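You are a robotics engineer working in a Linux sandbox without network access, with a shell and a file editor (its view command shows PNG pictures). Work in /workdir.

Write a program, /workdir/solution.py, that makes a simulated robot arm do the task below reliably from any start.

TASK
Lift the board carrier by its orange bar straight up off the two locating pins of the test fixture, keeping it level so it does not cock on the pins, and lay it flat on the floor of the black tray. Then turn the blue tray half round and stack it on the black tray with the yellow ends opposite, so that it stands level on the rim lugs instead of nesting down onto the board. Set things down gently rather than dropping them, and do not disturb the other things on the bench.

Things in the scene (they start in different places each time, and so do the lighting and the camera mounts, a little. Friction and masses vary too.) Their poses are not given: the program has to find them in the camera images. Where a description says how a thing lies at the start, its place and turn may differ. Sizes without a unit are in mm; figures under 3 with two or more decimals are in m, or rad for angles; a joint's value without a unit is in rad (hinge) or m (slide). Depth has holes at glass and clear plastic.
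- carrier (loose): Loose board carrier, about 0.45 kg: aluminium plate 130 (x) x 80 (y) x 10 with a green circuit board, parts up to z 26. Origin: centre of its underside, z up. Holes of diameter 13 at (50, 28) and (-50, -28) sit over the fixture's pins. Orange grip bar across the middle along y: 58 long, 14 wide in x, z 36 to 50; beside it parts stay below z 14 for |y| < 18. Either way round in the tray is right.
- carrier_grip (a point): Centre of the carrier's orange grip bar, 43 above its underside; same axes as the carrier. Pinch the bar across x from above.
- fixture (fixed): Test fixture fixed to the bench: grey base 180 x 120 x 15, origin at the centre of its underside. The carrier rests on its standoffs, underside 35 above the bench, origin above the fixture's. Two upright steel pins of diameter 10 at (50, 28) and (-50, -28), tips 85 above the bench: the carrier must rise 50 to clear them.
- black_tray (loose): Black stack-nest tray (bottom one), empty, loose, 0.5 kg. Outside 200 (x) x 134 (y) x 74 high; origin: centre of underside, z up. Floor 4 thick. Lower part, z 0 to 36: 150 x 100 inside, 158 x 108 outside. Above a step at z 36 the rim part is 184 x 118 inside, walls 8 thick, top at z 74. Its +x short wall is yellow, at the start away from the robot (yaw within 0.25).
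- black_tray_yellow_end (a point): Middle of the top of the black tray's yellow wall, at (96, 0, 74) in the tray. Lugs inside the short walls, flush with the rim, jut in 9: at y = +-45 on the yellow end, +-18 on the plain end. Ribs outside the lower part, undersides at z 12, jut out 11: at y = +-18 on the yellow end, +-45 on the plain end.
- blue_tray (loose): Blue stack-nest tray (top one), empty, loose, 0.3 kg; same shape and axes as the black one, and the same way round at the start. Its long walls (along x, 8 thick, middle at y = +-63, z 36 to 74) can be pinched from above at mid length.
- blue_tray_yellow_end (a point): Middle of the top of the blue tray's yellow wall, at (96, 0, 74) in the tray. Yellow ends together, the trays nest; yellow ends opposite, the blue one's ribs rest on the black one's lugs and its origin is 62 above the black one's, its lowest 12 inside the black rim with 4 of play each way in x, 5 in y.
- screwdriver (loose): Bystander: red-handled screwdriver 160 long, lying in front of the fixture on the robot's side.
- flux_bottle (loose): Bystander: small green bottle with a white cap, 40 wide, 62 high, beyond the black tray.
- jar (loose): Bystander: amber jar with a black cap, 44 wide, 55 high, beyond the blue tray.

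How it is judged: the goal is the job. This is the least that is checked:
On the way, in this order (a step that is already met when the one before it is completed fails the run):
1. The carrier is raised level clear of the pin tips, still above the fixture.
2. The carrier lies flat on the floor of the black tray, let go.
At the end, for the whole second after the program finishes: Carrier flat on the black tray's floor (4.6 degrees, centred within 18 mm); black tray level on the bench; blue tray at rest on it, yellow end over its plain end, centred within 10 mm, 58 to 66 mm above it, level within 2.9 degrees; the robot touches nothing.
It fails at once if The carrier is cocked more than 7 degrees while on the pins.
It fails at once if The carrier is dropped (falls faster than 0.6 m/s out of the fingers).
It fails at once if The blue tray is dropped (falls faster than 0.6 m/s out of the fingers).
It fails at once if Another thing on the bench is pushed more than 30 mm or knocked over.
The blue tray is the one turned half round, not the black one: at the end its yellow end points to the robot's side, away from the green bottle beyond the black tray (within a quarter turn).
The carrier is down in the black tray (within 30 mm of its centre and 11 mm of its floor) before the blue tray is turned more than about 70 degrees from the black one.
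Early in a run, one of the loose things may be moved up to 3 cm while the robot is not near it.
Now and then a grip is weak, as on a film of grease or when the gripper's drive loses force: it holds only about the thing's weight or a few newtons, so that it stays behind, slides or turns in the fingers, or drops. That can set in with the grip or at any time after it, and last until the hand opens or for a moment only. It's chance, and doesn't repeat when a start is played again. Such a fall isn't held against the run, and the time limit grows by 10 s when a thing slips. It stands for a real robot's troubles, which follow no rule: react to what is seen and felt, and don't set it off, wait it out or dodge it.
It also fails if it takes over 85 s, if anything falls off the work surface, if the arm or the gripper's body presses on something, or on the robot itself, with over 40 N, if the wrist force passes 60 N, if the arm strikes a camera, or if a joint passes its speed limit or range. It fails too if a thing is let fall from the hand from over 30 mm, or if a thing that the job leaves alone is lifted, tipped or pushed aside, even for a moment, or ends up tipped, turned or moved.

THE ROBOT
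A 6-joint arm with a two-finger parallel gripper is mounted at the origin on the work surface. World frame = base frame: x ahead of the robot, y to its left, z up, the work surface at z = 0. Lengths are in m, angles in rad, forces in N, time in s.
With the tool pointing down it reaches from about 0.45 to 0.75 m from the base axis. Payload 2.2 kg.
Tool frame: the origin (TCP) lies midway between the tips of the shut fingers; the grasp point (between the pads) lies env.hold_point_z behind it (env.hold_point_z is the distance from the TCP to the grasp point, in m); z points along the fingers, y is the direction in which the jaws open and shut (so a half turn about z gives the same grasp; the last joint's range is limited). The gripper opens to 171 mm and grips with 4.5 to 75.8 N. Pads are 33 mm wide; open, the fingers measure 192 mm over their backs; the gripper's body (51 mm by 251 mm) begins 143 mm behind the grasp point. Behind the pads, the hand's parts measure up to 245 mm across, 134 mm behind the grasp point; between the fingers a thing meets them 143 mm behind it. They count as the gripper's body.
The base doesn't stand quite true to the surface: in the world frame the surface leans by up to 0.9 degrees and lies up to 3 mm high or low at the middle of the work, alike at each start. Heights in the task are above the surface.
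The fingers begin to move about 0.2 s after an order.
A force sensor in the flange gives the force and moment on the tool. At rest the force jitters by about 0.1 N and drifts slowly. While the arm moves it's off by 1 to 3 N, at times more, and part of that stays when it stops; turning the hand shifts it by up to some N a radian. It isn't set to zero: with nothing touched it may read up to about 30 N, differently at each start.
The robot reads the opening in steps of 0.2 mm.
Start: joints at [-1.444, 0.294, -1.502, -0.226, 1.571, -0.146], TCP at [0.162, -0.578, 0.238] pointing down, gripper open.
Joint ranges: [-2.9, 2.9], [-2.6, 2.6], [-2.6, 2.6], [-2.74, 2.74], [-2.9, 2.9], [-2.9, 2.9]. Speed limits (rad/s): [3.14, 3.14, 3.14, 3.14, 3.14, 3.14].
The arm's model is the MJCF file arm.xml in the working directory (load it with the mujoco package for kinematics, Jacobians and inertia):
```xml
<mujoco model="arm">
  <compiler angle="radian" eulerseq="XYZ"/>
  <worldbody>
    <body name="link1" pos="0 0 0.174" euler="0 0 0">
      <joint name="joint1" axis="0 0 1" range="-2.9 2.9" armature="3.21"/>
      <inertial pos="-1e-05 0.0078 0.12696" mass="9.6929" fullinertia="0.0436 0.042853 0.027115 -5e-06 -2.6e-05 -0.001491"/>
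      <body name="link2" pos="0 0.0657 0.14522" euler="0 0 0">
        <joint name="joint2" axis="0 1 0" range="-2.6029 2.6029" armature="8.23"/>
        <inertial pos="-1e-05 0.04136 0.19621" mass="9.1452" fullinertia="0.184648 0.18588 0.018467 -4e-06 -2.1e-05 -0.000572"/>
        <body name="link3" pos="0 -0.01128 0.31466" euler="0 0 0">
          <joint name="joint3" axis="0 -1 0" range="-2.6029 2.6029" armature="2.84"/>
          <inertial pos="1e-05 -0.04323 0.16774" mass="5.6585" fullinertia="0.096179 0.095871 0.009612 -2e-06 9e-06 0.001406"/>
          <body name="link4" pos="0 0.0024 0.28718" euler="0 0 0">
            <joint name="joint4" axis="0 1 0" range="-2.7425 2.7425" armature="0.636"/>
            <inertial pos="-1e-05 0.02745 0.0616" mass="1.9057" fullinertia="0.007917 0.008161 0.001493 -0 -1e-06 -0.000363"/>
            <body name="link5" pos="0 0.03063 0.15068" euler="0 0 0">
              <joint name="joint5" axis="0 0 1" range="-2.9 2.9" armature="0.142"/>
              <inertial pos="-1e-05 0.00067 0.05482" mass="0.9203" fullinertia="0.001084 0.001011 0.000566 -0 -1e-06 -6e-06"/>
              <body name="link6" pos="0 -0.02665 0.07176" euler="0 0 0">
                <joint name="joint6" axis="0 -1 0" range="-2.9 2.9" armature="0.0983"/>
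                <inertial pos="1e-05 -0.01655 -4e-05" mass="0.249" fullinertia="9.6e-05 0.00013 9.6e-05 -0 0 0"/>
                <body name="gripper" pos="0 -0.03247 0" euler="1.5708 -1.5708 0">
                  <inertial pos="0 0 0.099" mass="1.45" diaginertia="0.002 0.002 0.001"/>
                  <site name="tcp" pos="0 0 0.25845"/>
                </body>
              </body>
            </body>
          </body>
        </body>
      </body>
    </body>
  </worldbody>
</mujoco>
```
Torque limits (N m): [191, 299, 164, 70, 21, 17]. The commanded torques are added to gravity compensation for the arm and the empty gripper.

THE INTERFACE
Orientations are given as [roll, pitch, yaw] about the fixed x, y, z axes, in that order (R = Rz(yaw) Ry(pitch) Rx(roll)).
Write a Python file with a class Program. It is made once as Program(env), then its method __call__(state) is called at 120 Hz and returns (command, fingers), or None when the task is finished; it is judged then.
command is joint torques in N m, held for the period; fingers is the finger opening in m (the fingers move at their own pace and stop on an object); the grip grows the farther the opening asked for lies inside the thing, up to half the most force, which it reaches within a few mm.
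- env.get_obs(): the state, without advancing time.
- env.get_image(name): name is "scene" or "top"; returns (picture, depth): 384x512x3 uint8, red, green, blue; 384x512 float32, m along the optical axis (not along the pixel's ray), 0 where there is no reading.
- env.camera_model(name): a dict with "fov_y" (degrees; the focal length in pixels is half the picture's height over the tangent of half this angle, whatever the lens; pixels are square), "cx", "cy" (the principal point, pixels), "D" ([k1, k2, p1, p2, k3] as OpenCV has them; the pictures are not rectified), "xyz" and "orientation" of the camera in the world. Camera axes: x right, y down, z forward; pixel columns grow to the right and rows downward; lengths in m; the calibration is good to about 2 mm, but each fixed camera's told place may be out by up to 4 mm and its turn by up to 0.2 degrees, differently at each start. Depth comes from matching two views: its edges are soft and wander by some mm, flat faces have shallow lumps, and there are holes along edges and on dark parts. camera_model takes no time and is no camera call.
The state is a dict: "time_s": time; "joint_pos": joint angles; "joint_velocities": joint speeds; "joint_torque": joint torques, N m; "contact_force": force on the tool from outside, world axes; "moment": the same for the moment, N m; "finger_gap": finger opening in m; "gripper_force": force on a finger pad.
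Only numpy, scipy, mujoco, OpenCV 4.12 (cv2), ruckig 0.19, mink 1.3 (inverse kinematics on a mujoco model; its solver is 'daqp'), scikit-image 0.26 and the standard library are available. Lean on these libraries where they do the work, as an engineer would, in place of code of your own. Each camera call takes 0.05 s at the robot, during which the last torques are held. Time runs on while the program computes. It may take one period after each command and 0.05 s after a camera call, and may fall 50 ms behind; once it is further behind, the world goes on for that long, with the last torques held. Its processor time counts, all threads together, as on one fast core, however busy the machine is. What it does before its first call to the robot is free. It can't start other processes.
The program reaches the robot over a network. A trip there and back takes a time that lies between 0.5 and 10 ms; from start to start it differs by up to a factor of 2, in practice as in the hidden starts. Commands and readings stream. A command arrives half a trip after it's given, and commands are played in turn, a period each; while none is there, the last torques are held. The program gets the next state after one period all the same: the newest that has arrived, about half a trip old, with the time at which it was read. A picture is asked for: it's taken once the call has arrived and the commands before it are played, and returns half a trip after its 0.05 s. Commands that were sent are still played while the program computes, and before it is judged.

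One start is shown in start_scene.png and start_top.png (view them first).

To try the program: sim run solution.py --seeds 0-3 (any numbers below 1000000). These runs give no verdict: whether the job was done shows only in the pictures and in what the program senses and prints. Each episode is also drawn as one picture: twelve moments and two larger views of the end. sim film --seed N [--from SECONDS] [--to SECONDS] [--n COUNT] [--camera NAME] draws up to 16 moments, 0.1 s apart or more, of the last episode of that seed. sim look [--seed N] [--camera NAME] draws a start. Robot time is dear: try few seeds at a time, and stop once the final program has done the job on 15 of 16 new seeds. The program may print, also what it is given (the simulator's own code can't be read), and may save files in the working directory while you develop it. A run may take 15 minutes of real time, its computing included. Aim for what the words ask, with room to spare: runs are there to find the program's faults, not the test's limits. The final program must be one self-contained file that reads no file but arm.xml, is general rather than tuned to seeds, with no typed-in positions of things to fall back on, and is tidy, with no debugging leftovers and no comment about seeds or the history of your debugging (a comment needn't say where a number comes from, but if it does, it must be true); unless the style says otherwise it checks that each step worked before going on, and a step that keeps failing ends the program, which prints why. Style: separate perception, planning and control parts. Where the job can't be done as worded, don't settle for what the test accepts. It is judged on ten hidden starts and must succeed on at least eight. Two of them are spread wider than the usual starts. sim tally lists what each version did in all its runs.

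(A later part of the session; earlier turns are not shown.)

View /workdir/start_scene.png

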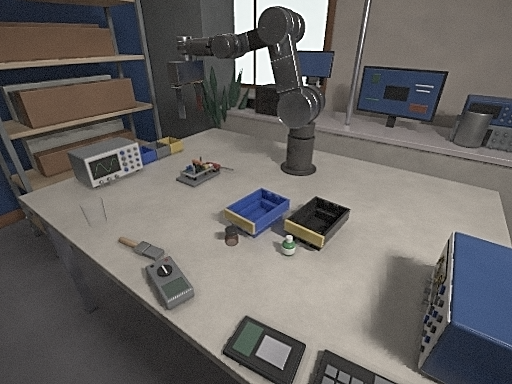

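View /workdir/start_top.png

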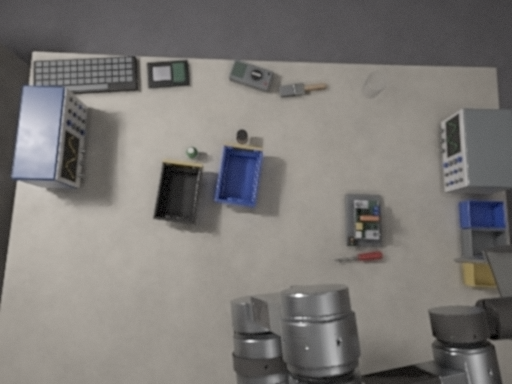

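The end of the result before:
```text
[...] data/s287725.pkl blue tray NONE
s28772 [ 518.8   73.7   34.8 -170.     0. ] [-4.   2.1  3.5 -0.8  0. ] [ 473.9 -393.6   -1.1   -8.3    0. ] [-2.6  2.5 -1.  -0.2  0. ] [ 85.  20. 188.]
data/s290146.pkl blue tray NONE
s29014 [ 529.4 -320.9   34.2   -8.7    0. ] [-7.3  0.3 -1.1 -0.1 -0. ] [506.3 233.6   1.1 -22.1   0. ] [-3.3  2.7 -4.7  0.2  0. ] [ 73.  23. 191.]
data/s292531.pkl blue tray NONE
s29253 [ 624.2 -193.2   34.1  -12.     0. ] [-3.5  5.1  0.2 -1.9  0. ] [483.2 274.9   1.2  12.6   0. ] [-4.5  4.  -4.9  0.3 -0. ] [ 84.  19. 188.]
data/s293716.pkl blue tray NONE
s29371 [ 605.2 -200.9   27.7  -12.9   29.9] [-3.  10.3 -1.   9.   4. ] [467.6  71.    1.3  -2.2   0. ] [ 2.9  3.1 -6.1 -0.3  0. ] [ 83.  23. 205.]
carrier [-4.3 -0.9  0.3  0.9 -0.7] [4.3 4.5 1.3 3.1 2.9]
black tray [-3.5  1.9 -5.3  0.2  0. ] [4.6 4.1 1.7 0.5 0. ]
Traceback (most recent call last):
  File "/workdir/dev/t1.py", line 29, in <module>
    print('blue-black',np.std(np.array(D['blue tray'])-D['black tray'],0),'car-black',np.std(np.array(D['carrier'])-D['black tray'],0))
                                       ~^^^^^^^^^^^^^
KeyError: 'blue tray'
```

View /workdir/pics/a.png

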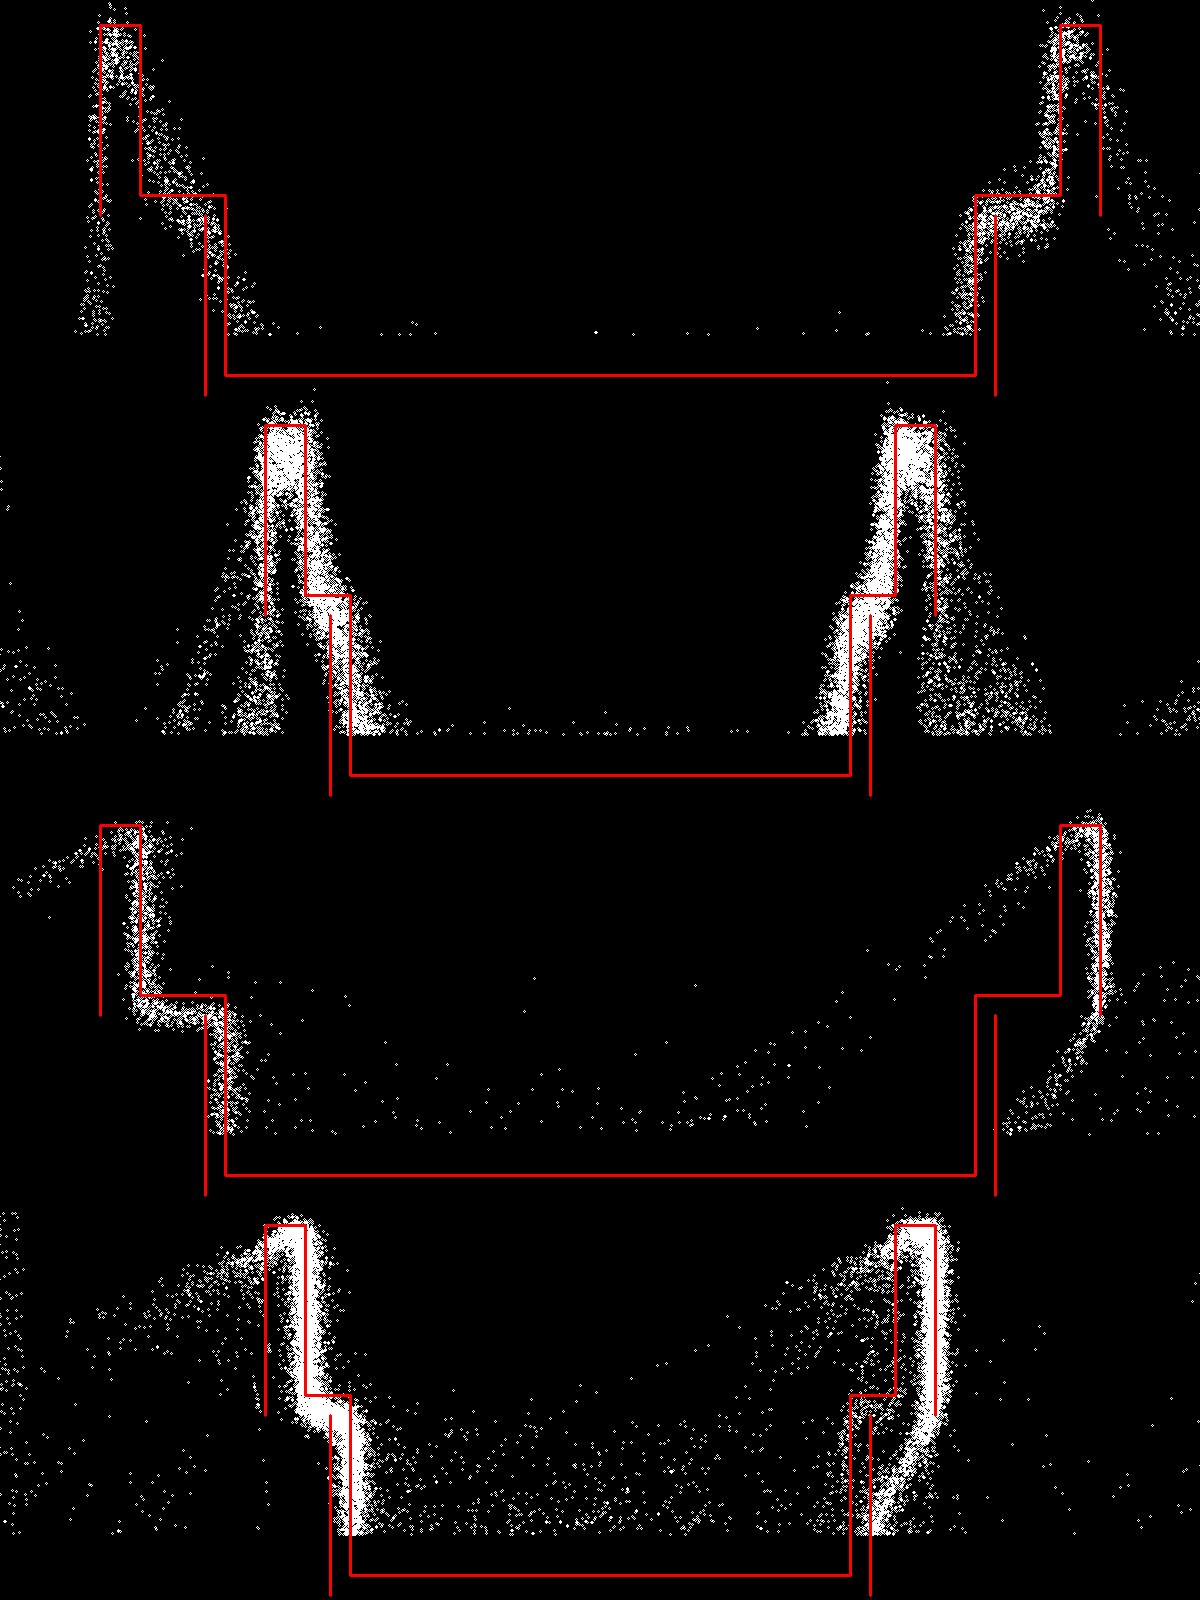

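```bash
cd /workdir; cat > dev/t2.py <<'EOF'
from t1 import *
rows=[]
for f in sorted(glob.glob('data/[ps]*.pkl')):
    P=Perception(Env(f));P.survey()
    print(f[5:11],[[round(best_fit(P.SHAPES[n],P.top,P._points_of(n,P.top),g)[1],2).item() for g in P._guesses(n)] for n in P.SHAPES])
    if f[5:11] in('s29371','s26214','s26565'):
        row=[]
        for V,sl in((P.top,np.s_[110:260,110:410]),(P.scene,np.s_[130:280,120:420])):
            im=V.picture[...,::-1].copy();m=im//2
            for k,c in((V.dark,(0,0,0)),(V.blue,(255,0,0)),(V.yellow,(0,255,255)),(V.orange,(0,0,255))):m[V.mask(k)>0]=c
            row.append(m[sl])
        rows.append(np.hstack(row))
cv2.imwrite('pics/a.png',cv2.resize(np.vstack(rows),None,fx=3,fy=3,interpolation=0))
EOF
OPENBLAS_NUM_THREADS=1 python dev/t2.py
```

View /workdir/pics/a.png

```text
p0.pkl [[0.96], [0.72, 0.12], [0.49, 0.0, 0.0]]
p1.pkl [[0.92], [0.66, 0.0], [0.32, 0.0, 0.01]]
s25396 [[0.89], [0.44, 0.0], [0.37, 0.0, 0.07]]
s25750 [[0.91], [0.65, 0.15], [0.54, 0.0, 0.0]]
s26214 [[0.85], [0.65, 0.19], [0.26, 0.0, 0.0]]
s26392 [[0.89], [0.68, 0.1], [0.37, 0.0, 0.0]]
s26491 [[0.92], [0.66, 0.03], [0.28, 0.0, 0.0]]
s26565 [[0.91], [0.5, 0.06], [0.56, 0.0, 0.0]]
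s26652 [[0.92], [0.72, 0.12], [0.56, 0.0, 0.0]]
s27636 [[0.92], [0.65, 0.18], [0.41, 0.0, 0.0]]
s27980 [[0.9], [0.78, 0.12], [0.22, 0.0, 0.0]]
s28719 [[0.95], [0.85, 0.03], [0.49, 0.0, 0.0]]
s28772 [[0.96], [0.94, 0.0], [0.5, 0.0, 0.0]]
s29014 [[0.92], [0.65, 0.15], [0.44, 0.0, 0.0]]
s29253 [[0.86], [0.78, 0.07], [0.49, 0.0, 0.0]]
s29371 [[0.61], [0.62, 0.0], [0.5, 0.0, 0.0]]
```

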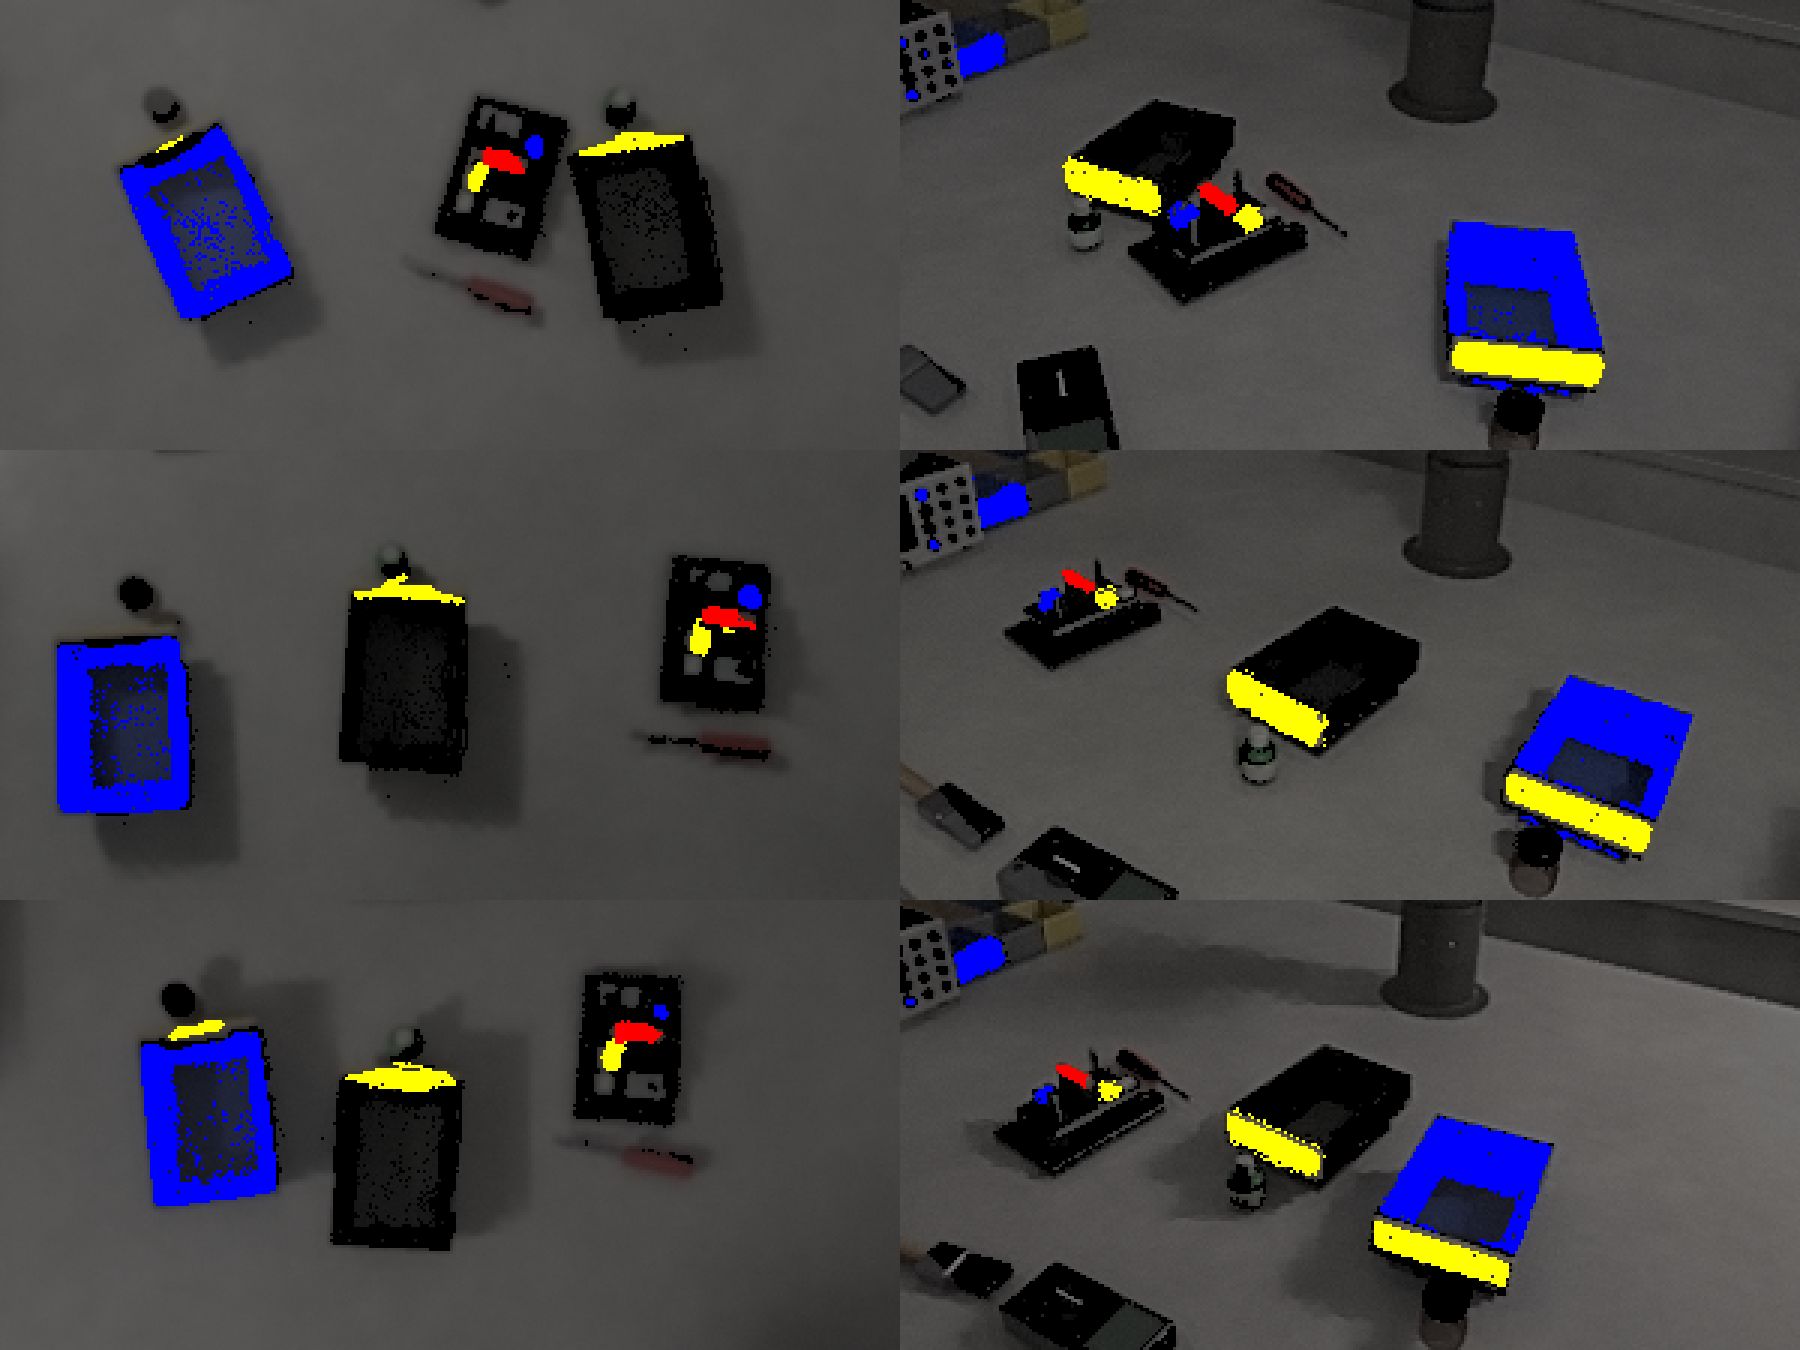

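```bash
cd /workdir; python - <<'EOF'
s=open('solution.py').read()
s=s.replace("""        self.yellow = (green > 1.2 * blue) & (red > 0.95 * green) & (red < 1.2 * green) & (green > 0.3)
""","""        self.yellowness = (red + green) / 2 - blue
""")
s=s.replace("return view.blue | view.yellow if name == 'blue tray' else ~view.blue","return ~view.dark if name == 'blue tray' else ~view.blue")
s=s.replace("""        local = np.vstack([to_local(pose, view.points[view.yellow]) for view in (self.top, self.scene)])
        x = local[TRAY.surrounds(local, 6 * MM) & (local[:, 2] > 45 * MM), 0]
        return pose if (x > 84 * MM).sum() >= (x < -84 * MM).sum() else pose @ turned(np.pi)
""","""        local = to_local(pose, self.top.points)
        rim = TRAY.surrounds(local, 6 * MM) & (local[:, 2] > 55 * MM)
        ahead, behind = (self.top.yellowness[rim & (side * local[:, 0] > 88 * MM)].sum() for side in (1, -1))
        return pose if ahead >= behind else pose @ turned(np.pi)
""")
s=s.replace("np.mean(distance < 8 * MM)","np.mean(distance < 12 * MM)")
s=s.replace("""    bar = (pose_at(blob.mean(0), (0, 0, np.arctan2(-axis[0], axis[1])))
           @ pose_at(rotvec=(np.arcsin(axis[2]), 0, 0)))
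    return [bar @ pose_at(rotvec=(0, roll, 0)) @ pose_at((0, 0, -46 * MM)) for roll in (0, 0.45, -0.45)]
""","""    centre = (*np.median(blob[:, :2], axis=0), np.percentile(blob[:, 2], 70))
    bar = pose_at(centre, (0, 0, np.arctan2(-axis[0], axis[1])))
    return [bar @ pose_at(rotvec=(*lean, 0)) @ pose_at((0, 0, -47 * MM))
            for lean in ((0, 0), (0.45, 0), (-0.45, 0), (0, 0.45), (0, -0.45))]
""")
s=s.replace("rolled this way or that","level or leaning")
open('solution.py','w').write(s)
EOF
cat > dev/t3.py <<'EOF'
from t1 import *
import solution as S
FIX=Shape(wall_faces(90,60,0,15),ledge_faces(90,60,70,45,15),[(90,60,0,15)],(.33,.33,.33),100,3)
R=[]
for f in sorted(glob.glob('data/[ps]*.pkl')):
    P=Perception(Env(f));P.survey()
    p,seen=max((best_fit(CARRIER,P.top,~P.top.blue,g) for g in P._guesses('carrier')),key=lambda x:x[1])
    fo=S.fit_outline;S.fit_outline=lambda a,b,c:c
    pd,_=max((best_fit(CARRIER,P.top,~P.top.blue,g) for g in P._guesses('carrier')),key=lambda x:x[1])
    S.fit_outline=fo
    fx=at_height(levelled(p),0)
    for _ in range(4):fx=at_height(fit_outline(FIX,P.top,fx),0)
    ps=P.follow('carrier',p)
    fs=at_height(fit_outline(FIX,P.scene,at_height(levelled(ps),0)),0)
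    fs[:3,:3]=fx[:3,:3]
    for _ in range(4):fs=fit_outline(FIX,P.scene,fs)
    r=[v(p)-v(fx),v(pd)-v(fx),v(ps)-v(fs),v(fs)-v(fx)];R.append(r);print(f[5:11],round(seen,2),*r)
print(np.mean(R,0),'\n',np.std(R,0))
EOF
export OPENBLAS_NUM_THREADS=1; python dev/t3.py; python dev/t1.py
```

View /workdir/pics/a.png

```text
p0.pkl 1.0 [ 2.7  1.7 34.  -1.6  0. ] [ 3.1  3.  34.4 -1.6  0. ] [-0.7  1.2 33.9 -0.5  0. ] [ 5.6 -6.1 -0.2  0.1  0. ]
p1.pkl 0.97 [ 1.8  5.8 32.4 -1.1  8.2] [ 1.7 -2.1 34.5 -1.4  8.2] [-1.6 -1.3 35.7 -0.7 -0. ] [-8.4 -0.3 -1.7  0.2  0. ]
s25396 0.99 [ 1.9  1.6 33.9 -0.  -0. ] [ 2.6  0.1 34.5  0.6 -0. ] [-2.4 -0.2 35.8 -2.8 -0. ] [-3.3  4.  -1.3  0.1  0. ]
s25750 0.99 [ 2.2  2.1 33.7 -1.2 -0. ] [ 3.7  3.2 34.2 -0.9 -0. ] [-5.1  1.4 36.4 -0.8  0. ] [ 6.6  1.  -1.3  0.  -0. ]
s26214 0.97 [ 2.5  0.5 35.  -1.1  0. ] [ 2.7 -2.5 35.2 -0.9 -0. ] [-0.2  0.  33.9  0.1 -0. ] [-1.8 -3.3 -0.1  0.1  0. ]
s26392 0.97 [ 2.1  5.  33.8 -0.6  6.4] [ 3.6 -2.8 35.  -0.3  6.4] [-1.  -0.1 35.6 -0.3  0. ] [ 3.1 -1.2 -0.5 -0.3  0. ]
s26491 1.0 [ 1.3  1.4 33.4 -2.3 -0. ] [ 3.5 -0.9 34.4 -2.1 -0. ] [-2.1  1.1 33.9 -0.7 -0. ] [-7.7  0.1 -0.4  0.3  0. ]
s26565 0.98 [ 3.2  1.8 33.3 -0.9  0. ] [ 3.6 -1.3 34.3 -0.3  0. ] [ 0.2 -0.8 33.8 -0.7 -0. ] [ 4.6  0.1 -0.4  0.3  0. ]
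s26652 1.0 [ 1.9  1.2 33.9 -2.9  0. ] [ 3.7  2.1 34.4 -3.   0. ] [-2.5  0.7 34.7 -0.6  0. ] [-6.9  1.6 -0.7 -0.4  0. ]
s27636 0.98 [ 3.1  1.1 34.6 -0.7 -0. ] [ 3.6 -2.6 35.3 -0.4 -0. ] [-0.2 -0.8 33.  -0.5 -0. ] [ 3.4  3.  -0.5  0.2  0. ]
s27980 1.0 [ 1.5  4.2 34.7  1.2 -0. ] [ 2.3  3.4 34.5  1.6 -0. ] [-0.5 -0.2 36.9 -0.3  0. ] [-1.8  3.3 -0.3  0.3  0. ]
s28719 1.0 [ 1.6  1.9 35.6 -0.4 -0. ] [ 1.9  4.3 36.  -0.2 -0. ] [-0.4 -2.2 35.4 -1.5 -0. ] [-0.2 -1.1 -0.6  0.4  0. ]
s28772 0.98 [ 1.2  0.5 34.   0.1  0. ] [ 3.4 -1.7 34.4  0.5  0. ] [-2.4  1.8 36.9  0.5  0. ] [-0.3  1.3 -0.4  0.3  0. ]
s29014 0.99 [ 2.  -0.2 34.5  0.3 -0. ] [ 2.7 -1.4 35.   0.7 -0. ] [-0.7  0.4 33.5 -1.8 -0. ] [-4.6 -0.2  0.1  1.4  0. ]
s29253 0.98 [ 1.2  0.5 33.9  1.7  0. ] [ 0.5 -0.8 34.   2.2  0. ] [-2.2  0.1 34.9 -0.7  0. ] [-0.2  5.3 -0.8  0.5  0. ]
s29371 0.92 [ 5.4 -0.  35.4 -0.1  0. ] [ 1.2  3.7 33.8 -0.3 -0. ] [ 9.  -9.7 36.9 29.5 -0. ] [ 0.2 13.4 -2.7 -0.6  0. ]
[[ 2.2  1.8 34.1 -0.6  0.9]
 [ 2.7  0.2 34.6 -0.4  0.9]
 [-0.8 -0.5 35.1  1.1 -0. ]
 [-0.7  1.3 -0.7  0.2  0. ]] 
 [[1.  1.7 0.8 1.1 2.4]
 [1.  2.5 0.5 1.3 2.4]
 [2.8 2.6 1.3 7.4 0. ]
 [4.5 4.1 0.7 0.4 0. ]]
p0.pkl [ 420.1  363.4   33.8 -165.4    0. ] [ 2.3 -6.7 -0.4  1.2  0. ] [ 421.9 -228.1    0.6    6.7    0. ] [ 4.4 -9.9 -6.7 -0.3  0. ] [611.8  23.9   1.3  -7.8   0. ] [ 4.5 -3.  -5.3  0.5  0. ] [ 76.  12. 203.]
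p1.pkl [ 413.2 -305.1   33.2  -17.3    4.1] [-11.9  -7.3   1.5   0.7  -8.2] [445.4 287.3   0.9   4.6   0. ] [-10.4   2.5  -4.9   0.3   0. ] [515.3  60.1  -0.1 164.6   0. ] [ 5.3 -0.2 -2.8 -1.9  0. ] [ 76.  18. 234.]
s25396 [ 569.9 -398.4   34.2  -10.3    0. ] [-7.6  2.2  0.7 -2.7  0. ] [451.8 221.6   1.9   9.3   1.7] [-5.1  8.2 -6.6 -0.1 -3.3] [559.1  44.6   1.6   4.    0. ] [-4.6  6.9 -6.2 -2.4  0. ] [ 76.  18. 223.]
s25750 [661.5   9.   34.4 -15.3   0. ] [-0.7  0.3  1.4  0.5  0. ] [480.7 353.    0.7  -8.1   0. ] [-1.5  7.1 -3.4  0.5  0. ] [ 503.2 -316.     3.   -10.6    0. ] [ 1.2 11.6 -9.   1.  -0. ] [ 68.  17. 225.]
s26214 [553.1 -21.6  34.4 -16.2   0. ] [-4.6 -3.8 -1.2  1.3  0. ] [ 490.5 -187.1    1.5   10.3    0. ] [-5.7 -0.8 -7.4 -0.5  0. ] [488.4 317.1   1.4  26.3   0. ] [-2.7  0.3 -3.7  0.3 -0. ] [ 73.  17. 221.]
s26392 [ 525.7 -106.1   34.4  -16.4    3.2] [-0.  -6.4  1.2  0.1 -6.4] [ 460.2 -263.3    1.2   -5.7    0. ] [-0.2 -3.4 -6.7  0.4 -0. ] [425.7 221.9   0.4 162.4   0. ] [16.  -0.8 -3.8 -0.1  0. ] [ 64.  15. 195.]
s26491 [ 526.8 -249.6   33.4 -171.6    0. ] [-11.1  -0.2   0.1   1.9   0. ] [426.3 282.5   0.9   7.6   0. ] [-12.8   4.6  -4.8   1.4  -0. ] [491.3  44.4   1.4 -21.2   1.6] [-7.3  8.2 -5.4 -0.4 -3.3] [ 64.  15. 184.]
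s26565 [ 548.8 -297.3   33.4   -7.7    0. ] [ 1.6 -2.5  0.1  0.6 -0. ] [491.4  66.3   1.4  -3.6   0. ] [-1.7  0.7 -6.3  0.6  0. ] [444.1 378.9   0.8   3.5   0. ] [-1.6  3.4 -3.9  1.1  0. ] [ 53.  13. 163.]
s26652 [592.2  71.8  33.9 -15.6   0. ] [-11.3   1.1   0.2   1.9   0. ] [451.8 325.3   0.7 -13.7   0. ] [-8.   5.6 -4.3  0.1  0. ] [ 471.6 -348.3    2.5  -28.3    0. ] [-9.9  7.9 -9.9  0.2  0. ] [ 51.  11. 162.]
s27636 [ 494.  -161.8   33.6  -11.5    0. ] [ 0.1  1.1 -2.1  0.4  0. ] [480.4 331.9   0.7   1.8   0. ] [ 0.6  4.6 -5.4  0.5  0. ] [495.5  84.5   1.1  17.3   0. ] [-1.5  3.5 -7.2  0.6  0. ] [ 61.  12. 167.]
s27980 [385.7 333.9  35.6   3.    0. ] [-3.8 -1.2  1.9 -1.1  0. ] [ 521.3 -281.3    1.6  -13.8    0. ] [-4.6  1.6 -7.6  0.2  0. ] [498.4  84.2   1.2   1.3   0. ] [-4.2  6.6 -6.8  0.2  0. ] [ 57.  12. 158.]
s28719 [ 419.3  228.5   35.2 -168.5    0. ] [-2.3 -5.1 -0.7 -0.7 -0. ] [ 533.5 -177.6    1.9   24.6    0. ] [-3.5  2.9 -6.7  0.1  0. ] [621.6  64.5   1.8 -16.    0. ] [-2.4  3.3 -4.8  0.3  0. ] [ 57.  13. 162.]
s28772 [ 518.8   73.5   35.3 -170.7    0. ] [-3.9  2.6  2.5  0.7  0. ] [ 473.9 -393.6   -1.1   -8.3    0. ] [-2.6  2.5 -1.  -0.2  0. ] [448.  253.6   0.9 171.4   0. ] [14.4  3.7 -3.2 -0.5  0. ] [ 54.  13. 160.]
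s29014 [ 529.3 -320.9   34.1   -8.4    0. ] [-7.3  0.3 -0.9 -0.8  0. ] [506.3 233.6   1.1 -22.1   0. ] [-3.3  2.7 -4.7  0.2  0. ] [544.7 -94.5   1.7  -5.7   0. ] [-6.   3.6 -6.1  0.5  0. ] [ 57.  13. 162.]
s29253 [ 624.2 -193.2   34.   -11.7    0. ] [-3.6  4.9  0.2 -1.9  0. ] [483.2 274.9   1.2  12.6   0. ] [-4.5  4.  -4.9  0.3 -0. ] [588.  -23.8   1.8 -13.4   1.7] [-1.6  9.5 -5.6  0.2 -3.4] [ 54.  13. 169.]
s29371 [ 607.5 -196.1   34.8  -19.9    0. ] [ 3.8  3.8 -1.2 29.1  0. ] [467.6  71.    1.3  -2.2   0. ] [ 2.9  3.1 -6.1 -0.3  0. ] [519.3 281.2   1.8   8.6   0. ] [ 1.2  1.6 -5.5 -0.4  0. ] [ 60.  13. 196.]
carrier [-3.8 -1.1  0.2  1.9 -0.9] [4.8 3.7 1.2 7.1 2.4]
black tray [-3.5  2.3 -5.5  0.2 -0.2] [4.4 4.2 1.6 0.4 0.8]
blue tray [ 0.   4.1 -5.6 -0.  -0.4] [6.9 3.9 1.9 0.9 1.1]
blue-black [6.5 2.7 2.7 1.  1.4] car-black [1.9 3.3 1.6 7.2 2.6]
```

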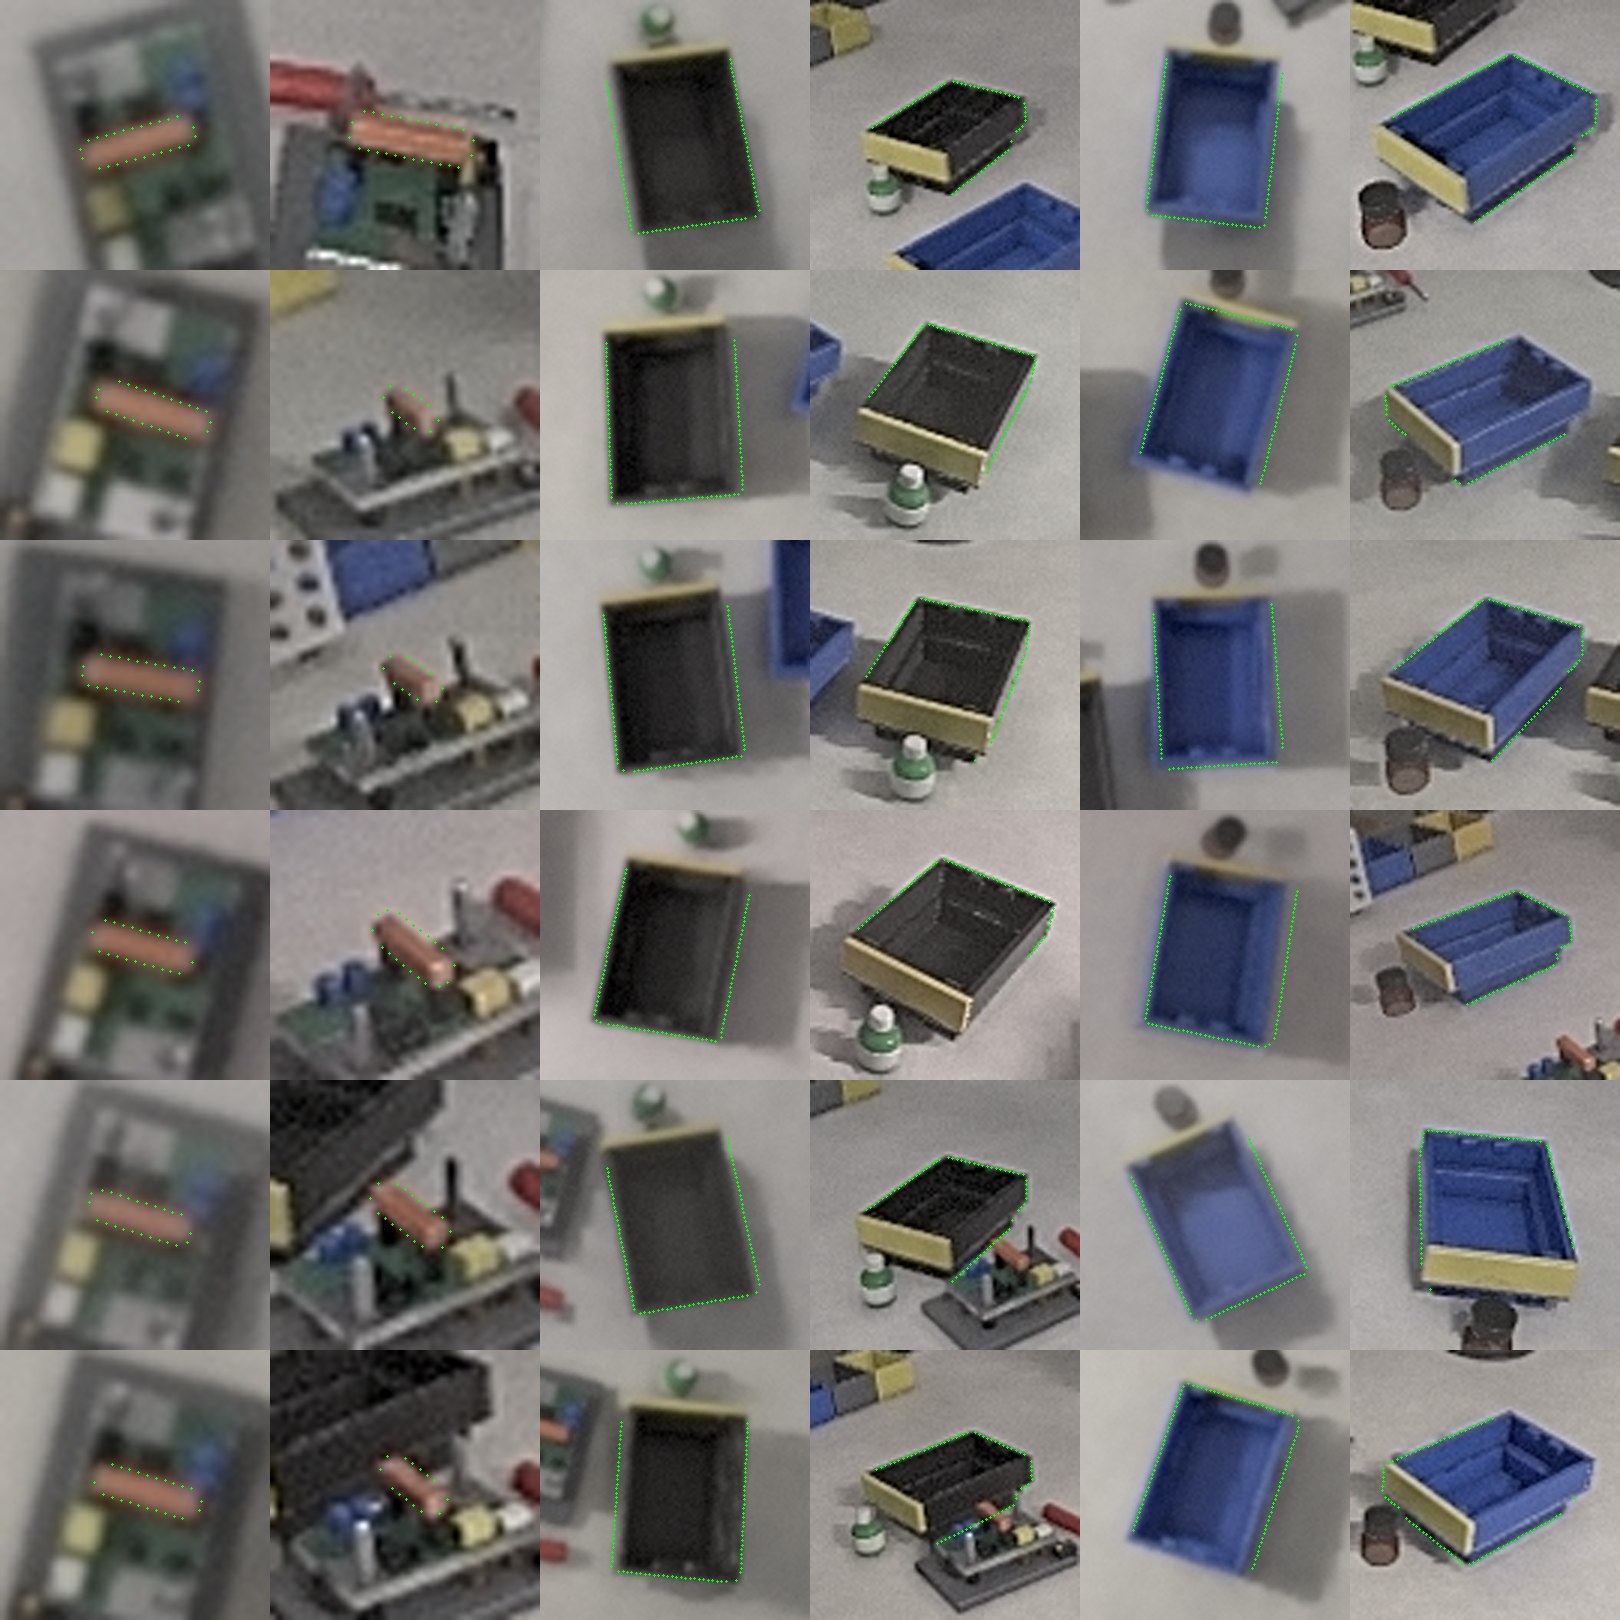

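```bash
cd /workdir; python - <<'EOF'
s=open('solution.py').read()
def rep(a,b):
    global s
    assert s.count(a)==1,a
    s=s.replace(a,b)
def between(a,b,new):
    global s
    i=s.index(a);j=s.index(b,i) if b else len(s)
    s=s[:i]+new+s[j:]
rep("PIN_TIPS = 85 * MM\n","SEAT_HEIGHT = 35 * MM\nPIN_TIPS = 85 * MM\n")
rep(", ink, ink_end, level_within):",", ink, ink_end=np.inf):")
rep("        self.level_within = np.radians(level_within)\n","")
between("TRAY = Shape(","class Camera:",'''def carrier_sides(z):
    return wall_faces(65, 40, z, z + 12) + wall_faces(7, 29, z + 36, z + 50)


def carrier_tops(z):
    return (top_face(-65, -7, -40, 40, z + 12) + top_face(7, 65, -40, 40, z + 12)
            + top_face(-7, 7, -29, 29, z + 50))


BRIGHTNESS = (0.3, 0.59, 0.11)
TRAY = Shape(
    faces=(wall_faces(100, 67, 32, 74) + wall_faces(92, 59, 36, 74, -1) + ledge_faces(92, 59, 75, 50, 36)
           + wall_faces(79, 54, 0, 32) + wall_faces(75, 50, 4, 36, -1) + top_face(-75, 75, -50, 50, 4)),
    landmarks=ledge_faces(100, 67, 92, 59, 74),
    outline=[(100, 67, 32, 74), (79, 54, 0, 32)], ink=BRIGHTNESS, ink_end=76)
CARRIER = Shape(faces=carrier_sides(0), landmarks=carrier_tops(0), outline=[(7, 29, 36, 50)], ink=(-2, 1, 1))
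LOADED_FIXTURE = Shape(
    faces=carrier_sides(35) + wall_faces(90, 60, 0, 15),
    landmarks=carrier_tops(35) + ledge_faces(90, 60, 65, 40, 15),
    outline=[(90, 60, 0, 15)], ink=BRIGHTNESS)


''')
rep("        self.yellowness = (red + green) / 2 - blue\n","")
rep('''    def points_beside(''','''    def yellowness(self, points):
        """How yellow the picture is at its yellowest near each of the points, on average."""
        column, row = self.camera.project(points).round().astype(int).T
        near = np.arange(-2, 3)
        height, width, _ = self.picture.shape
        patches = self.picture[np.clip(row[:, None, None] + near[:, None], 0, height - 1),
                               np.clip(column[:, None, None] + near, 0, width - 1)]
        return (patches @ (0.5, 0.5, -1)).max((1, 2)).mean()

    def points_beside(''')
rep("def fit_depth(shape, points, eye, pose, gates):","def fit_depth(shape, points, eye, pose, gates, level):")
rep('''share of points explained."""
''','''share of points explained."""
    tilt_damping = 1e9 if level else 0.005
    damping = np.diag([1, 1, 1, tilt_damping, tilt_damping, 0.005])
    pose = levelled(pose) if level else pose
''')
rep("        damping = np.diag([1, 1, 1, 0.005, 0.005, 0.005])\n","")
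between("def best_fit(","def tray_guesses",'''def best_fit(shape, view, chosen, guesses, may_lean):
    """Fit a shape to the chosen points from several guesses at one place.

    Gives the best pose and the share of the shape's landmarks seen there. A leaning pose has to
    explain clearly more than a level one.
    """
    points = view.points[chosen]
    points = points[shape.surrounds(to_local(guesses[0], points), 40 * MM)]
    if len(points) < 40:
        return guesses[0], 0.0
    few, many = thinned(points, 250), thinned(points, 900)
    fits = []
    for level in (True, False) if may_lean else (True,):
        starts = [guess for guess in guesses if not level or tilt_of(guess) < 0.1] or guesses
        pose, _ = max((fit_depth(shape, few, view.eye, start, MM * np.array([18, 15, 12, 10, 8, 7, 6, 6]), level)
                       for start in starts), key=lambda fit: fit[1])
        pose, share = fit_depth(shape, many, view.eye, pose, [6 * MM] * 6, level)
        fits.append((pose, share * (1 if level else 0.95)))
    pose, _ = max(fits, key=lambda fit: fit[1])
    distance, _ = cKDTree(points).query(from_local(pose, shape.landmarks))
    return fit_outline(shape, view, fit_outline(shape, view, pose)), np.mean(distance < 12 * MM)


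''')
between("class Perception:",None,'''class Perception:
    """Finds things with both cameras while the arm is aside, and follows them with the scene camera."""

    SHAPES = {'fixture': LOADED_FIXTURE, 'carrier': CARRIER, 'black tray': TRAY, 'blue tray': TRAY}
    MAY_LEAN = ('carrier', 'blue tray')
    FOUND, FOLLOWED = 0.6, 0.3

    def __init__(self, env):
        self.cameras = Camera(env, 'top'), Camera(env, 'scene')
        self.bench = mean_pose([camera.bench for camera in self.cameras])
        self.top = self.scene = None

    def survey(self):
        self.top, self.scene = (camera.look() for camera in self.cameras)

    def glance(self):
        self.scene = self.cameras[1].look()

    def find(self, name):
        """Search the last survey for a thing. Gives a Sighting, or None."""
        fits = [self._fit(name, self.top, guesses) for guesses in self._guesses(name)]
        pose, seen = max(fits, key=lambda fit: fit[1], default=(None, 0))
        if seen < self.FOUND:
            return None
        if self.SHAPES[name] is TRAY:
            pose, _ = self._fit(name, self.top, [self._yellow_end_ahead(pose)])
        scene_pose = self.follow(name, pose)
        if scene_pose is None or shift_between(pose, scene_pose) > 22 * MM or turn_between(pose, scene_pose) > 0.12:
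            return Sighting(pose, pose)
        return Sighting(mean_pose([pose, scene_pose]), scene_pose)

    def follow(self, name, pose, spread=0.0):
        """A thing's pose in the last scene picture, searched for near the given one; or None."""
        shifts = [(0, 0)] + [(spread * np.cos(a), spread * np.sin(a)) for a in np.arange(6) * np.pi / 3 if spread]
        pose, seen = self._fit(name, self.scene, [pose_at((x, y, 0)) @ pose for x, y in shifts])
        return pose if seen >= self.FOLLOWED else None

    def _fit(self, name, view, guesses):
        chosen = ~view.dark if name == 'blue tray' else ~view.blue
        return best_fit(self.SHAPES[name], view, chosen, guesses, name in self.MAY_LEAN)

    def _guesses(self, name):
        """Lists of likely poses, one list for each patch of the thing's colour in the top picture."""
        top, height = self.top, self.top.points[:, 2]
        if name == 'blue tray':
            return [tray_guesses(blob) for blob in top.blobs(top.blue, 300)]
        if name == 'black tray':
            rims = top.blobs(top.dark & (height > 56 * MM) & (height < 85 * MM), 100)
            return [[at_height(tray_guesses(blob)[0], 0)] for blob in rims]
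        carriers = [carrier_guesses(blob) for blob in top.blobs(top.orange & (height > 25 * MM), 15)]
        return carriers if name == 'carrier' else [[at_height(guesses[0], 0)] for guesses in carriers]

    def _yellow_end_ahead(self, pose):
        wall = MM * np.array([(96, y, 68) for y in range(-50, 51, 10)])
        return max((pose, pose @ turned(np.pi)), key=lambda way: sum(
            view.yellowness(from_local(way, wall)) for view in (self.top, self.scene)))
''')
open('solution.py','w').write(s)
EOF
export OPENBLAS_NUM_THREADS=1; python dev/t1.py
```

```text
p0.pkl [ 418.9  362.    -0.7 -164.4    0. ] [ 4.9 -6.4 -0.1  0.1  0. ] [ 420.1  363.4   33.9 -165.4    0. ] [ 2.3 -6.6 -0.5  1.2  0. ] [ 421.9 -228.2    0.3    6.7    0. ] [ 4.3 -9.8 -6.2 -0.3  0. ] [611.7  23.8   0.9  -7.8   0. ] [ 4.4 -2.6 -4.5  0.5  0. ] [ 84.  18. 356.]
p1.pkl [ 413.1 -307.7   -1.5  -16.6    0. ] [-8.7 -0.7 -1.2 -0.2  0. ] [ 413.2 -305.2   33.2  -17.2    3.9] [-11.8  -7.1   1.4   0.8  -7.8] [445.5 287.3   0.9   4.6   0. ] [-10.2   2.5  -4.7   0.3   0. ] [524.5  57.1   1.4 -15.3   0. ] [-10.7   4.6  -6.4  -2.3   0. ] [ 79.  18. 350.]
s25396 [ 570.2 -399.5   -1.2   -9.     0. ] [-3.8  3.7 -0.8 -0.2  0. ] [ 570.  -398.5   34.1  -10.2    0. ] [-7.6  2.3  1.1 -2.5  0. ] [452.1 223.3   1.4   9.2   0. ] [-5.8  4.8 -5.6  0.1  0. ] [559.2  44.3   1.6   4.2   0. ] [-4.4  7.6 -5.9 -2.7  0. ] [ 78.  16. 344.]
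s25750 [663.    7.   -1.7 -14.4   0. ] [ 5.5  0.4 -0.7  0.1  0. ] [661.5   9.   34.3 -15.3   0. ] [-0.7  0.2  1.4  0.6  0. ] [480.8 353.    0.8  -8.1   0. ] [-1.4  7.2 -3.4  0.5  0. ] [ 503.2 -316.5    2.8  -10.6    0. ] [ 0.4 12.  -8.9  1.2  0. ] [ 71.  16. 333.]
s26214 [551.7 -22.1  -0.7 -15.7   0. ] [-2.6 -3.9 -0.1  0.1  0. ] [553.7 -20.3  34.4 -16.    2.9] [-6.7 -6.8 -2.   1.4 -5.8] [ 490.8 -187.     1.4   10.2    0. ] [-5.2 -0.3 -6.5 -0.5  0. ] [488.5 317.    1.3  26.2   0. ] [-3.   0.3 -3.4  0.4  0. ] [ 75.  17. 341.]
s26392 [ 525.1 -108.7   -0.9  -15.9    0. ] [ 2.6 -1.4  0.2 -0.2  0. ] [ 525.6 -106.1   34.4  -16.4    3.2] [-0.2 -6.5  1.1  0.  -6.5] [ 460.2 -263.3    1.2   -5.7    0. ] [-0.2 -3.4 -6.7  0.4  0. ] [431.4 219.7   0.7 -17.9   0. ] [ 4.5  3.4 -4.2  0.5  0. ] [ 77.  19. 352.]
s26491 [ 527.  -251.1   -0.7 -170.3    0. ] [-8.2 -0.5 -0.2  0.8  0. ] [ 527.3 -248.    33.2 -171.7    2.5] [-11.9  -3.5   0.7   1.4  -5. ] [426.4 282.6   0.9   7.7   0. ] [-12.6   4.6  -4.4   1.4   0. ] [493.1  45.2   1.5 -21.2   0. ] [-10.8   6.7  -5.4  -0.4   0. ] [ 71.  19. 354.]
s26565 [ 546.8 -298.3   -0.9   -7.     0. ] [ 3.7 -0.5 -0.1  0.3  0. ] [ 548.8 -297.4   33.4   -7.8    0. ] [ 1.6 -2.6  0.1  0.2  0. ] [491.5  66.3   1.5  -3.6   0. ] [-1.5  0.8 -6.3  0.6  0. ] [444.3 379.    0.5   3.6   0. ] [-1.5  3.4 -2.9  1.1  0. ] [ 77.  19. 357.]
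s26652 [592.5  70.7  -1.2 -13.9   0. ] [-7.8  1.2  0.1 -0.3  0. ] [592.2  71.7  33.9 -15.7   0. ] [-11.3   0.9   0.3   2.    0. ] [451.8 325.4   0.4 -13.7   0. ] [-8.2  5.4 -3.6  0.1  0. ] [ 472.4 -348.6    2.4  -28.3    0. ] [-10.7   9.5  -9.    0.3   0. ] [ 74.  17. 349.]
s27636 [ 492.3 -162.5   -1.2  -10.9    0. ] [ 2.3  2.2 -0.3  0.2  0. ] [ 493.9 -161.8   33.4  -11.3    0. ] [-0.1  1.2 -2.2 -0.   0. ] [480.5 331.9   0.6   1.8   0. ] [ 0.5  4.5 -5.1  0.5  0. ] [495.5  84.4   1.2  17.2   0. ] [-1.4  4.3 -6.9  0.5  0. ] [ 76.  19. 352.]
s27980 [385.5 332.1  -0.5   2.6   0. ] [-1.5  3.   1.1  0.2  0. ] [385.6 334.2  35.6   2.9   0. ] [-4.  -0.6  1.8 -1.3  0. ] [ 520.3 -285.     2.2  -14.1    0. ] [-2.5  9.3 -8.6  0.6  0. ] [498.9  84.2   1.3   1.3   0. ] [-4.4  7.  -6.5  0.2  0. ] [ 75.  18. 262.]
s28719 [ 418.6  228.7   -0.5 -167.5    0. ] [-0.5 -1.2 -0.4  0.3  0. ] [ 419.4  228.6   35.  -168.     0. ] [-2.3 -5.5 -0.2 -1.6  0. ] [ 533.5 -177.6    1.9   24.6    0. ] [-3.6  2.9 -6.6  0.1  0. ] [621.8  64.3   2.1 -16.    0. ] [-2.8  3.8 -5.3  0.4  0. ] [ 59.  14. 409.]
s28772 [ 519.5   72.5   -0.6 -170.7    0. ] [-0.5  1.7  0.7  0.7  0. ] [ 518.9   73.5   35.3 -169.7    0. ] [-3.7  2.5  2.7 -1.4 -0. ] [ 473.9 -393.5   -0.9   -8.3    0. ] [-2.5  2.5 -1.2 -0.2  0. ] [455.2 252.1   1.   -8.3   0. ] [ 0.7  5.7 -4.2  0.5  0. ] [ 78.  17. 304.]
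s29014 [ 528.7 -321.1   -0.2   -7.6    0. ] [-4.8 -0.4  0.3  1.3  0. ] [ 529.2 -321.1   33.9   -8.3    0. ] [-7.6  0.  -1.  -1.1 -0. ] [506.4 233.7   0.4 -22.1   0. ] [-3.5  2.4 -3.4  0.2  0. ] [544.8 -94.7   1.7  -5.7   0. ] [-6.1  3.9 -6.   0.4  0. ] [ 78.  15. 246.]
s29253 [ 624.7 -193.7   -1.   -12.1    0. ] [-0.8  4.8 -0.6  0.2  0. ] [ 623.6 -193.    33.8  -11.7    2.8] [-2.5  4.2  0.5 -2.8 -5.6] [483.1 274.9   1.3  12.6   0. ] [-4.5  4.  -5.1  0.3  0. ] [590.2 -23.2   1.4 -13.5   0. ] [-6.4  8.1 -5.1  0.4  0. ] [ 55.  14. 278.]
s29371 [ 605.  -192.6   -2.4  -19.7    0. ] [0. 0. 0. 0. 0.] [ 605.5 -198.7   35.1  -34.1    0. ] [0. 0. 0. 0. 0.] [467.6  71.    1.4  -2.2   0. ] [ 2.9  3.2 -6.3 -0.3  0. ] [519.6 281.1   1.6   8.6   0. ] [ 1.   1.5 -5.1 -0.4  0. ] [ 60.  14. 273.]
fixture [-1.3  0.1 -0.1  0.2  0. ] [4.4 2.7 0.6 0.4 0. ]
carrier [-4.2 -1.7  0.3 -0.2 -1.9] [4.6 3.7 1.3 1.4 2.9]
black tray [-3.4  2.5 -5.2  0.2  0. ] [4.3 4.3 1.7 0.5 0. ]
blue tray [-3.2  4.9 -5.6  0.   0. ] [4.7 3.5 1.7 1.  0. ]
blue-black [2.2 2.6 2.7 1.1 0. ] car-black [1.9 3.6 1.9 1.4 2.9]
```

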